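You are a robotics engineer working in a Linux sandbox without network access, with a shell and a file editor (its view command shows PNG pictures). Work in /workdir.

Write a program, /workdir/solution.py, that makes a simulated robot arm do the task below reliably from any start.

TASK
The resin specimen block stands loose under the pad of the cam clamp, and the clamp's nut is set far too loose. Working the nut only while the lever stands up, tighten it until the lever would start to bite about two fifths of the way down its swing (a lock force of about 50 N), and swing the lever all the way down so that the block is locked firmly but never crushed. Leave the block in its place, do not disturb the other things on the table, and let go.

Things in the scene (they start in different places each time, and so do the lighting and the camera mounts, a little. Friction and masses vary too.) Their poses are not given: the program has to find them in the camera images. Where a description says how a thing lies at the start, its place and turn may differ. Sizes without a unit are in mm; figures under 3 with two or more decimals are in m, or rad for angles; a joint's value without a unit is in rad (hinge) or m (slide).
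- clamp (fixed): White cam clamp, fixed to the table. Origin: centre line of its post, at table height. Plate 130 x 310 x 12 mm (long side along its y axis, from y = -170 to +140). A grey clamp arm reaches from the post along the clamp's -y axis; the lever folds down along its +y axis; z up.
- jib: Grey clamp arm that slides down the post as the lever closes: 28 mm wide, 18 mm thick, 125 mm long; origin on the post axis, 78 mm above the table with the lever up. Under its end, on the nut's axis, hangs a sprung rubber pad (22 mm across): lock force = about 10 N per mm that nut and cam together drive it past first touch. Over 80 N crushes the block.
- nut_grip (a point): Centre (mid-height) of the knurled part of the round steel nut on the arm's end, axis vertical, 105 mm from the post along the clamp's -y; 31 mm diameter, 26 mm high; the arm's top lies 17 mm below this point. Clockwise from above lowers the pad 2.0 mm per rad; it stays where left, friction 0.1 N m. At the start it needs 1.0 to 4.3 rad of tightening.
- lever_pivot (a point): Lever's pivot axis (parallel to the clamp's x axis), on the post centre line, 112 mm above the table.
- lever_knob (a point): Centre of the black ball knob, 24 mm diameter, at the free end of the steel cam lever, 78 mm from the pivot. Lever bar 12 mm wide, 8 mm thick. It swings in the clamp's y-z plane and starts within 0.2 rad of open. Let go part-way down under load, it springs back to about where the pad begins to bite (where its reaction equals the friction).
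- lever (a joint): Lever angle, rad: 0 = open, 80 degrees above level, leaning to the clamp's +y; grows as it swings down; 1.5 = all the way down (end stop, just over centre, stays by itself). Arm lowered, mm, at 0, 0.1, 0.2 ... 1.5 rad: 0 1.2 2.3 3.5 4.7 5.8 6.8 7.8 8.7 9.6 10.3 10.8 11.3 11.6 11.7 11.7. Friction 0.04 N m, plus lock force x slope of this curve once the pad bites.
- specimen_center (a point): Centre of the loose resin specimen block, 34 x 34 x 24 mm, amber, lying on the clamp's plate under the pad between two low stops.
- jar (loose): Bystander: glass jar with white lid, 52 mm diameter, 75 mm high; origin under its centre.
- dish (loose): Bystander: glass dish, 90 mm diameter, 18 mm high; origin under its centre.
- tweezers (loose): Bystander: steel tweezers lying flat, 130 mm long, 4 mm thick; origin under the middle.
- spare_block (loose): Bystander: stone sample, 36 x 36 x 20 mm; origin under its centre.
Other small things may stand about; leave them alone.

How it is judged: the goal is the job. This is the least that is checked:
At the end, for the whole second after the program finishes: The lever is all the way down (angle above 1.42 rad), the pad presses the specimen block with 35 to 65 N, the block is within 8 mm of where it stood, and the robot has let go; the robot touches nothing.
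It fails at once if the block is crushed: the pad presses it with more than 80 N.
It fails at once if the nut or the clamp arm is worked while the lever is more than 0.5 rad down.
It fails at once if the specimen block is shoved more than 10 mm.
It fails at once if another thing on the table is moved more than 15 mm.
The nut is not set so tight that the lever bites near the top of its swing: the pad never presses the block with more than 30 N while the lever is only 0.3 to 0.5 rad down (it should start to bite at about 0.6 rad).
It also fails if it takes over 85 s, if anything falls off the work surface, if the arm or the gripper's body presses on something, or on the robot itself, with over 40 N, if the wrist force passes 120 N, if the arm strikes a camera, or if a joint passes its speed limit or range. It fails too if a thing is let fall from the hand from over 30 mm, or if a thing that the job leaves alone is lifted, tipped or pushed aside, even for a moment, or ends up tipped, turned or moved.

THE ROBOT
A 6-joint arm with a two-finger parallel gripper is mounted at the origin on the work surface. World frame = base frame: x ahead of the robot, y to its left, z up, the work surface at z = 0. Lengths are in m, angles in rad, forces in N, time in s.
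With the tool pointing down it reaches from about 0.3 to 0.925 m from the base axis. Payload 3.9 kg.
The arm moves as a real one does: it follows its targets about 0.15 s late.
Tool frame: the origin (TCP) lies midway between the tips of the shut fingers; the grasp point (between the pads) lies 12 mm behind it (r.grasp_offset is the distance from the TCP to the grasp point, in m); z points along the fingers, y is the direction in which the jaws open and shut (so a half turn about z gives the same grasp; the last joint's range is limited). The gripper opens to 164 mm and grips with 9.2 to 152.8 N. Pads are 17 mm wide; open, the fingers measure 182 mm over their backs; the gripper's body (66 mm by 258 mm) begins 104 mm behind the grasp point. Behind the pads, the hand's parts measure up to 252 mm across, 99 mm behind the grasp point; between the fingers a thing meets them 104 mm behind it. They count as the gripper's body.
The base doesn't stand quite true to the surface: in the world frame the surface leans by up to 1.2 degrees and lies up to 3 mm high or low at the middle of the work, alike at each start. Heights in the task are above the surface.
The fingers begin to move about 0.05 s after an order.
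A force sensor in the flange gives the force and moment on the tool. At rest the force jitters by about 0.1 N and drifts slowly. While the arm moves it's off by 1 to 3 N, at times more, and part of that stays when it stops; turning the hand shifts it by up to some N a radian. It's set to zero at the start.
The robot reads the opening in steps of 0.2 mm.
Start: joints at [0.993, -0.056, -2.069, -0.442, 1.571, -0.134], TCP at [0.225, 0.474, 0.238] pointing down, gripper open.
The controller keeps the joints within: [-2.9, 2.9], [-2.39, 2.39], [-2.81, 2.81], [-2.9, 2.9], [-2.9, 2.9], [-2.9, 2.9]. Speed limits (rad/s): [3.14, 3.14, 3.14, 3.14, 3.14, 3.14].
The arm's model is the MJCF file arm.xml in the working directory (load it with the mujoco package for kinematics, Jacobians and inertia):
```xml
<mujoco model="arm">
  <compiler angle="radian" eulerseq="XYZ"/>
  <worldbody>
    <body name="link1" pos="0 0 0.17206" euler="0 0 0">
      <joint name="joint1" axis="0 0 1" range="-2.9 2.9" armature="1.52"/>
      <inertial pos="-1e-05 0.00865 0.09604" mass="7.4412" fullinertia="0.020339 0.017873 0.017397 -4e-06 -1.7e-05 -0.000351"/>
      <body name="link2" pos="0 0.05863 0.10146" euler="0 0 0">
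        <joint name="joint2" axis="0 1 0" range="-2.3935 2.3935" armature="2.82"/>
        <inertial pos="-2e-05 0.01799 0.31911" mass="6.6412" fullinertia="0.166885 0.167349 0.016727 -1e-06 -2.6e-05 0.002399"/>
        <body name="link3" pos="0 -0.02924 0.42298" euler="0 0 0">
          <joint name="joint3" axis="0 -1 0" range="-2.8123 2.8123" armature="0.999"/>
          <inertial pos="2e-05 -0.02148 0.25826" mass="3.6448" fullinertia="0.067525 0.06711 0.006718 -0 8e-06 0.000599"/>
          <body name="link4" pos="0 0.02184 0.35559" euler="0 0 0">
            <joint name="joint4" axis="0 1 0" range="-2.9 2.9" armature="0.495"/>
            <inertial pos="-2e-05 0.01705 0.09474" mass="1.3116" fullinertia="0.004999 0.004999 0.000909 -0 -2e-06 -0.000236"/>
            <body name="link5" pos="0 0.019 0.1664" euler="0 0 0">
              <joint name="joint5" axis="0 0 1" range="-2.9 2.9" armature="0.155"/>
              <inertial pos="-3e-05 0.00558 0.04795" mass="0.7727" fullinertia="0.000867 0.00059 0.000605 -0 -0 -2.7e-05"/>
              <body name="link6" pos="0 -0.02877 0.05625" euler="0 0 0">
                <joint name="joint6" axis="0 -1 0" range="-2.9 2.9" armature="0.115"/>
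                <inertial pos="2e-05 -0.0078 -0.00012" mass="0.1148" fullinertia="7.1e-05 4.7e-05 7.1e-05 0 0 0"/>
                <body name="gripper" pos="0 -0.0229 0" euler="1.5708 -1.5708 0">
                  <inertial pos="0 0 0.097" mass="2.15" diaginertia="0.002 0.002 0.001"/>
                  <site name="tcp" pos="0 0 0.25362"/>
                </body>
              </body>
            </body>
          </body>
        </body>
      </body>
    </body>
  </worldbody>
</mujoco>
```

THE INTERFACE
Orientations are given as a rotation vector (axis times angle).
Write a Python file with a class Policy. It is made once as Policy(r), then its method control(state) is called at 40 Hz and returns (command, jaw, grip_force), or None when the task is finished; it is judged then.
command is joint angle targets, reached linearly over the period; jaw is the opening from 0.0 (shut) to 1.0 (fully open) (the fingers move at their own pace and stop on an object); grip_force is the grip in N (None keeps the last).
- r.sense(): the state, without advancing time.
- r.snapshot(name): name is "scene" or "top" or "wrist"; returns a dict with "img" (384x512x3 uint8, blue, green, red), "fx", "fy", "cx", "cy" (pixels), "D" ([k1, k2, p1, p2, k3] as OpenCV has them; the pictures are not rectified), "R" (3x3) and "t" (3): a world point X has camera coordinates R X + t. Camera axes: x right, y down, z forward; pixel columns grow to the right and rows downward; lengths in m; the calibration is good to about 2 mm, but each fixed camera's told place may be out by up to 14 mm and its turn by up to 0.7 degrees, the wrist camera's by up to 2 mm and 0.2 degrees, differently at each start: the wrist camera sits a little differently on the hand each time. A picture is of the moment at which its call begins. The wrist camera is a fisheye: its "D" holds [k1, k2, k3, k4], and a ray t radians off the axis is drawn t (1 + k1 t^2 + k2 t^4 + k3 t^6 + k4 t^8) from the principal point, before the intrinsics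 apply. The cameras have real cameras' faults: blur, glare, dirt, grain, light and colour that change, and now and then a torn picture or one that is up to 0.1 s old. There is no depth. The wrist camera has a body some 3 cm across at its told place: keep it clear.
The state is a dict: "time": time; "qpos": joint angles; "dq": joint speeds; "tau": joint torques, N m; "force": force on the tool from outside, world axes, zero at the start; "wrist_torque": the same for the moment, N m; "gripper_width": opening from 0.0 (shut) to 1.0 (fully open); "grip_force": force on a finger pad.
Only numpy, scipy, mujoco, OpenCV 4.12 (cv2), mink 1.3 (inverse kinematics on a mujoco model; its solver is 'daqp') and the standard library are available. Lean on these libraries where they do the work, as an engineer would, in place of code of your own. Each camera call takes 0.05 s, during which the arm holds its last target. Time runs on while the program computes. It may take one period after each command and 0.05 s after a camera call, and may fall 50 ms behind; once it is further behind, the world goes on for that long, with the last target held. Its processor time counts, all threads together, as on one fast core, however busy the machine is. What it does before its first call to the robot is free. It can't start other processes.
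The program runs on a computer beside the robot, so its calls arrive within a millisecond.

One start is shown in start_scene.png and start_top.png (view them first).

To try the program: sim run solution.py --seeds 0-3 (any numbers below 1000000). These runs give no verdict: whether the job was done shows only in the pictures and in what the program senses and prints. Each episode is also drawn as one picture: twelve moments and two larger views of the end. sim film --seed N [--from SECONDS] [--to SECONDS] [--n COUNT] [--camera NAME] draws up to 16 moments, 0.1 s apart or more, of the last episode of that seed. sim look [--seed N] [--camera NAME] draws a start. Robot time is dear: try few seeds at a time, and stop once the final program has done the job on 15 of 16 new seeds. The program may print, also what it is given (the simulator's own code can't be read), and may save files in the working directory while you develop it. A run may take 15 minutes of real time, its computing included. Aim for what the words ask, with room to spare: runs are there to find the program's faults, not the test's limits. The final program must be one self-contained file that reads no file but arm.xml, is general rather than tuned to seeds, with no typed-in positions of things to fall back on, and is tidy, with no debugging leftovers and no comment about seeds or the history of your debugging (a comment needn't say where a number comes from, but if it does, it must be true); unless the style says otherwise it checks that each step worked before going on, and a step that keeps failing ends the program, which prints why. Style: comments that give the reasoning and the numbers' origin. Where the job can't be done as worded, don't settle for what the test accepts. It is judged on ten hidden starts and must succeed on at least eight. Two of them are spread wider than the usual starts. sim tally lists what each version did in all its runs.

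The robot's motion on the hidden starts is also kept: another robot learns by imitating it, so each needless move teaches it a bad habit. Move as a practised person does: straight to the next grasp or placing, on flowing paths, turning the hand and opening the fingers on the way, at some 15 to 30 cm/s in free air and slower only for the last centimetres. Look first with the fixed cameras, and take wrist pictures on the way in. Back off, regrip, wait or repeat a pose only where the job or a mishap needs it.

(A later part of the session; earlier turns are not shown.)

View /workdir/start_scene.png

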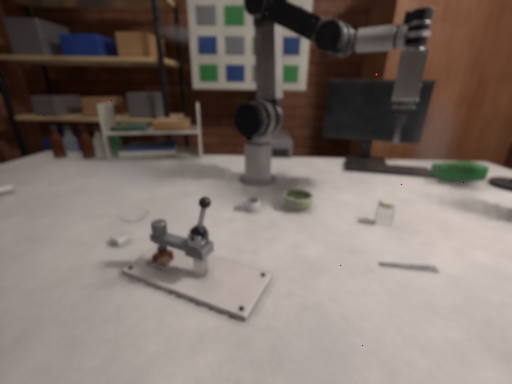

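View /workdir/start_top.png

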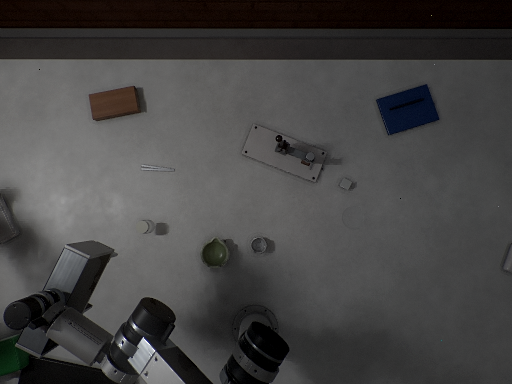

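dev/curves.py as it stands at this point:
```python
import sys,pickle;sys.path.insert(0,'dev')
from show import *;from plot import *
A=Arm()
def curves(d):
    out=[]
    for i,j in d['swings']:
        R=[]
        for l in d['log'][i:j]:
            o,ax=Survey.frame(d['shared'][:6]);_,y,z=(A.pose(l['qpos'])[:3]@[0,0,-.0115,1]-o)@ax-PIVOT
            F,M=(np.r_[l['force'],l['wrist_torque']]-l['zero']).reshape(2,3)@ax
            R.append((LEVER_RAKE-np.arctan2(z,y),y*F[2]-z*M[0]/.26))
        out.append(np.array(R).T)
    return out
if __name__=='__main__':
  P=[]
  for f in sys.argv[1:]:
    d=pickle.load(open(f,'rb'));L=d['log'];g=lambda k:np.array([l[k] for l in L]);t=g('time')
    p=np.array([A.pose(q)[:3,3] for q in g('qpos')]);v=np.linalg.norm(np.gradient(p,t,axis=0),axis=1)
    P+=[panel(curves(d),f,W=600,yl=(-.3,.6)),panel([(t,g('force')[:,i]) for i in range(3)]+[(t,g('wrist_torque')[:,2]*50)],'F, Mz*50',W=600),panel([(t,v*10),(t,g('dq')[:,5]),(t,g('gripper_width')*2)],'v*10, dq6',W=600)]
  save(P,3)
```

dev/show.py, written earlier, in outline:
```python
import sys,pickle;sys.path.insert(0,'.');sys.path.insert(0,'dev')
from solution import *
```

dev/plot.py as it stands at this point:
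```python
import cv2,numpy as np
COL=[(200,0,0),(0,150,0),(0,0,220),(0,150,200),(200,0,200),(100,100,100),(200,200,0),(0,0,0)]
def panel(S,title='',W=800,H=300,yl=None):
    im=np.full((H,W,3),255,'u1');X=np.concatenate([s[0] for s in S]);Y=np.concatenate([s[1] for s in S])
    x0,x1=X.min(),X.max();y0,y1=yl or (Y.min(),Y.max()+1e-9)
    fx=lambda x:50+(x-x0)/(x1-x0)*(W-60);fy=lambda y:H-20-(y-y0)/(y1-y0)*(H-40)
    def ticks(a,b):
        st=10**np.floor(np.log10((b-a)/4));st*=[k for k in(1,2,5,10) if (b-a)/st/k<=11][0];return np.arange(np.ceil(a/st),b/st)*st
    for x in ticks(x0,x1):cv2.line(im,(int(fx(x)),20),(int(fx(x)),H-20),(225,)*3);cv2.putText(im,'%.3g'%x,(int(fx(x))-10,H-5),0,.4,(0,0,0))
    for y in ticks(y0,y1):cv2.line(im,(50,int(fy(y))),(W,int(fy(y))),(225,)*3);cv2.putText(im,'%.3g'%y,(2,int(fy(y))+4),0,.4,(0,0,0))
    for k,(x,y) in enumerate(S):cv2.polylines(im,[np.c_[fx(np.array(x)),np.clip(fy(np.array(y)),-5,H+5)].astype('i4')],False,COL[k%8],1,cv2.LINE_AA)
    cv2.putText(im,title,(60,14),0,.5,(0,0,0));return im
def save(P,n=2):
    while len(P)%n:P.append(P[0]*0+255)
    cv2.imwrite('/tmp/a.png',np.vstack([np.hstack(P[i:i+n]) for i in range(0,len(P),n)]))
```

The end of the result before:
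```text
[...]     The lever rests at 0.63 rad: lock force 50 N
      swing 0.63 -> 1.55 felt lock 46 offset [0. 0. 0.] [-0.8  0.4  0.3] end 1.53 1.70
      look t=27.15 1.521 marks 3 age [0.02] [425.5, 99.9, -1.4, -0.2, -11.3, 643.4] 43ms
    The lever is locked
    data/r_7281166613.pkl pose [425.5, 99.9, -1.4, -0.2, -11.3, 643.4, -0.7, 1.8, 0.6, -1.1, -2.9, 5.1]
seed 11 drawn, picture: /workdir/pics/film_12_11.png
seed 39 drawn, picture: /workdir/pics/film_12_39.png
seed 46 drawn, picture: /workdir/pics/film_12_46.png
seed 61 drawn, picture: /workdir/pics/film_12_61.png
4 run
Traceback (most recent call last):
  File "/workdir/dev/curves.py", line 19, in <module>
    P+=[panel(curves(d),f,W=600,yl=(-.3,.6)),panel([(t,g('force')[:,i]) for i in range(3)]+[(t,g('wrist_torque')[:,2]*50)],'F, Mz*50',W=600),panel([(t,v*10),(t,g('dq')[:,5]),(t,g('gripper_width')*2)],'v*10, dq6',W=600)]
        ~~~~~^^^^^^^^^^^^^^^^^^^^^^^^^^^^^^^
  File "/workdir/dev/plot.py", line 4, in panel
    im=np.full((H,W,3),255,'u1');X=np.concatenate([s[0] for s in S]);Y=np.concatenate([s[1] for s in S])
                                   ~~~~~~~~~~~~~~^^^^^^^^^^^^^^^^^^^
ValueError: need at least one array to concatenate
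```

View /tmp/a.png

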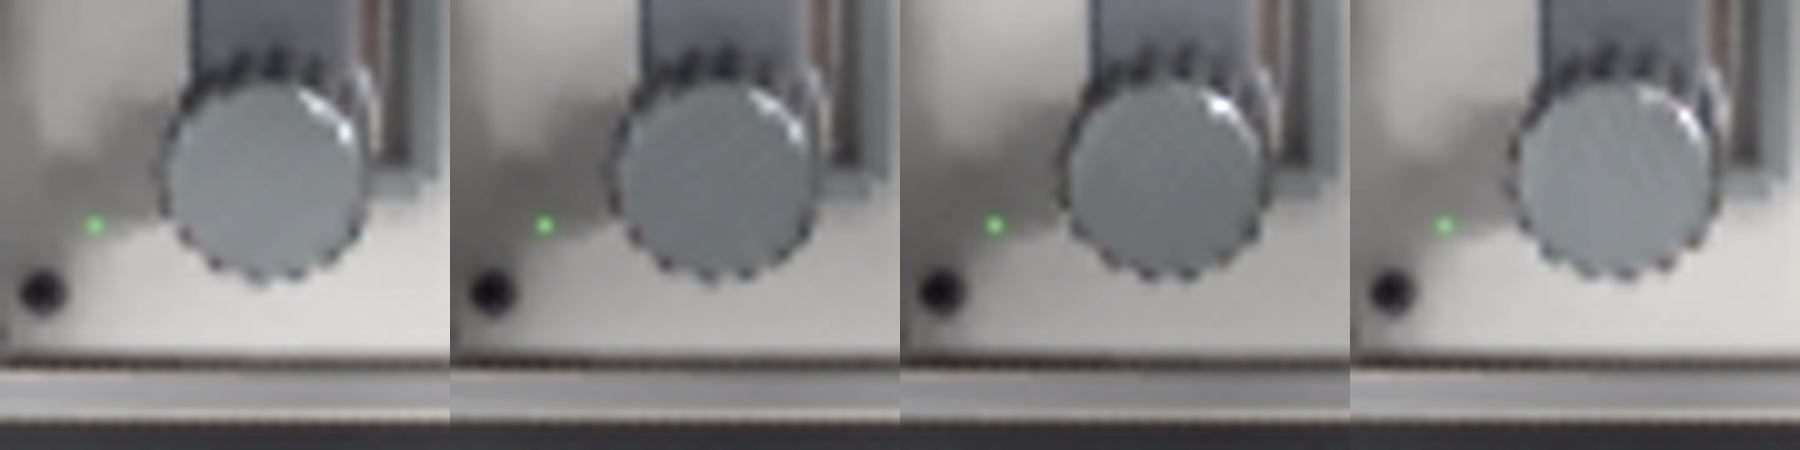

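```bash
cd /workdir; python dev/curves.py $(grep -o 'data/r_.*pkl' /tmp/o | tail -3); cp /tmp/a.png /tmp/b.png; python dev/show.py data/r_978699505210.pkl data/r_7281166613.pkl
```

View /tmp/a.png

View /tmp/b.png

```text
data/r_978699505210.pkl [ 600.62  -71.34    1.57    8.      5.75 -867.83    0.05    0.04   -0.21    0.95   -2.85    0.84]
2.75 None 
2.90 None 
3.05 None [-0.02  0.1 ] 0:[-0.29 -0.06] 1:[-0.22 -0.25] 3:[-0.06  0.1 ]
3.20 None [-0.01  0.1 ] 0:[-0.09 -0.03] 1:[-0.15  0.02] 3:[0.06 0.06]
3.35 None [-0.05  0.1 ] 0:[0.08 0.03] 1:[-0.2  -0.09] 3:[0.02 0.1 ]
3.50 None [-0.07  0.1 ] 0:[-0.03 -0.05] 1:[-0.12 -0.13] 3:[-0.09  0.03]
3.83 None [0.1 0.1] 0:[-0.14 -0.11] 1:[0.56 0.15] 3:[-0.04  0.05]
4.08 None [0.04 0.1 ] 0:[-0.08 -0.15] 1:[0.91 0.19] 3:[-0.04  0.1 ]
4.33 None [0.1 0.1] 0:[-0.15 -0.14] 1:[0.61 0.48] 3:[ 0.05 -0.01]
4.58 None [-0.03  0.1 ] 0:[-0.07 -0.1 ] 3:[ 0.03 -0.04]
data/r_7281166613.pkl [425.47  99.87  -1.44  -0.19 -11.34 643.38  -0.65   1.76   0.55  -1.1   -2.88   5.09]
2.27 None 
2.42 None 
2.58 0.173 [-0.01  0.14] 0:[ 0.14 -0.13] 2:[ 0.03 -0.01] 3:[-0.15  0.09] -1:[-0.16 -0.08]
2.73 0.163 [0.   0.14] 0:[ 0.2  -0.08] 1:[ 0.24 -0.11] 2:[0.04 0.11] 3:[-0.09  0.05] -1:[-0.09 -0.04]
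3.70 0.152 [0.01 0.14] 0:[-0.13  0.02] 2:[-0.28  0.43] 3:[ 0.17 -0.19] -1:[0.26 0.11]
10.32 0.657 [0.01 0.66] 2:[0.14 0.01] 3:[-0.    0.01] -1:[-0.05 -0.  ]
12.45 0.824 [-0.02  0.83] 2:[0.07 0.02] 3:[-0.12 -0.05] -1:[-0.02 -0.  ]
14.82 1.146 [-0.03  1.15] 2:[0.06 0.01] 3:[-0.04 -0.07] -1:[-0.07 -0.01]
24.80 0.629 [-0.    0.63] 2:[ 0.07 -0.01] 3:[-0.05 -0.05] -1:[-0.07 -0.  ]
27.15 1.521 [0.02 1.52] 2:[0.12 0.12] 3:[-0.14  0.04] -1:[-0.13 -0.05]
```

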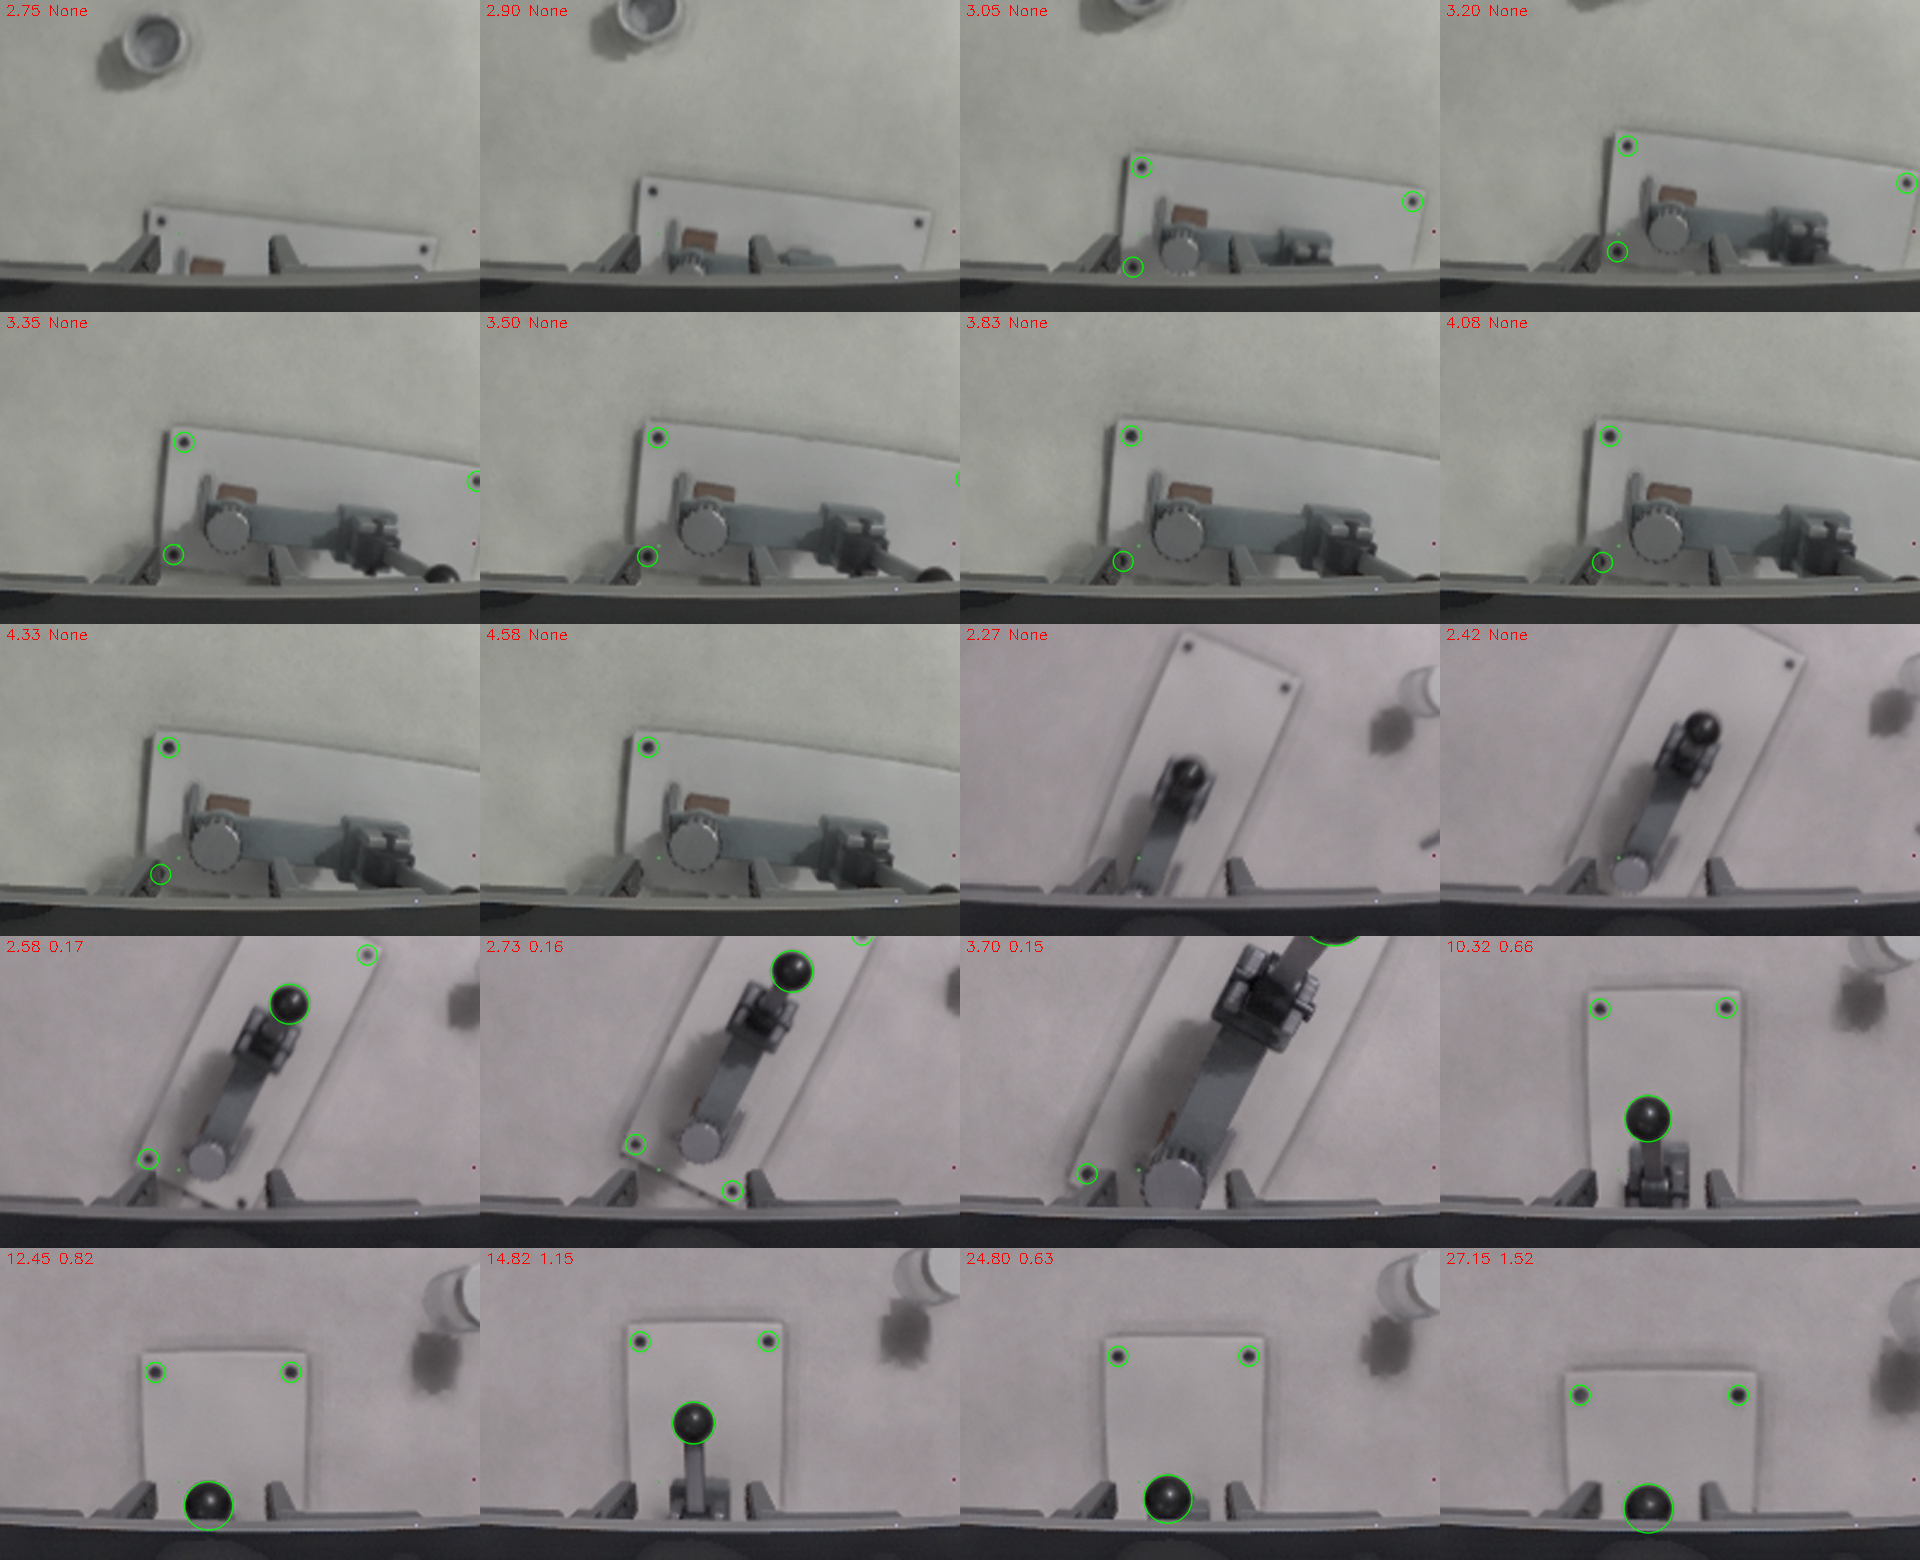

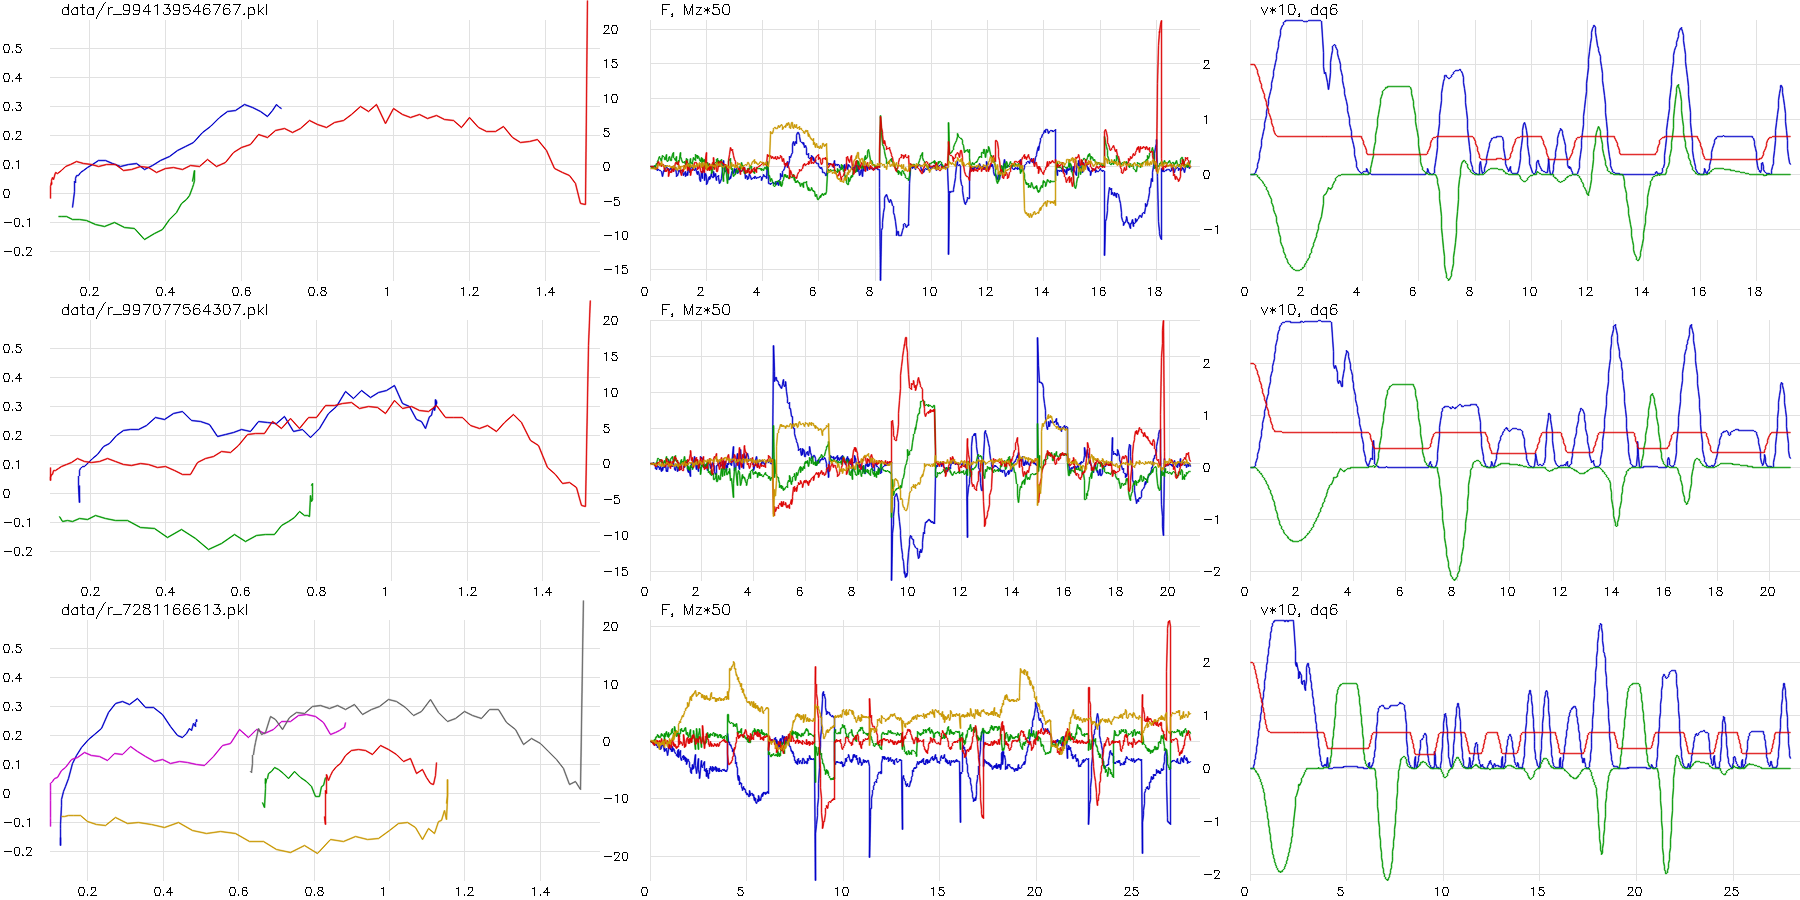

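```bash
cd /workdir; cat > dev/align.py <<'E'
import sys,pickle;sys.path.insert(0,'dev')
from show import *;from plot import *
A=Arm();P=[]
for f in sys.argv[1:]:
    d=pickle.load(open(f,'rb'));L=d['log'];o,ax=Survey.frame(d['shared'][:6]);t=np.array([l['time'] for l in L])
    fk=lambda q:(A.pose(q)[:3]@[0,0,-.0115,1]-o)@ax
    p=np.array([fk(l['qpos']) for l in L]);c=np.array([fk(l['cmd']) for l in L]);F=np.array([(l['force']-l['zero'][:3])@ax*(l['grip_force']>3) for l in L])
    r=lambda p:np.hypot(p[:,1],p[:,2]-.112)*1e3-78;u=(p-PIVOT)/.078
    P+=[panel([(t,p[:,0]*1e3),(t,c[:,0]*1e3),(t,F[:,0]/5)],f+' x fk, cmd, Fx/5',W=900,yl=(-4,4)),panel([(t,r(p)),(t,r(c)),(t,(F*u).sum(1)/5*(p[:,1]>0)),(t,(p[:,1]+.105)*1e3)],'radial',W=900,yl=(-4,4))]
save(P)
E
python dev/align.py $(grep -o 'data/r_.*pkl' /tmp/o | tail -3)
```

View /tmp/a.png

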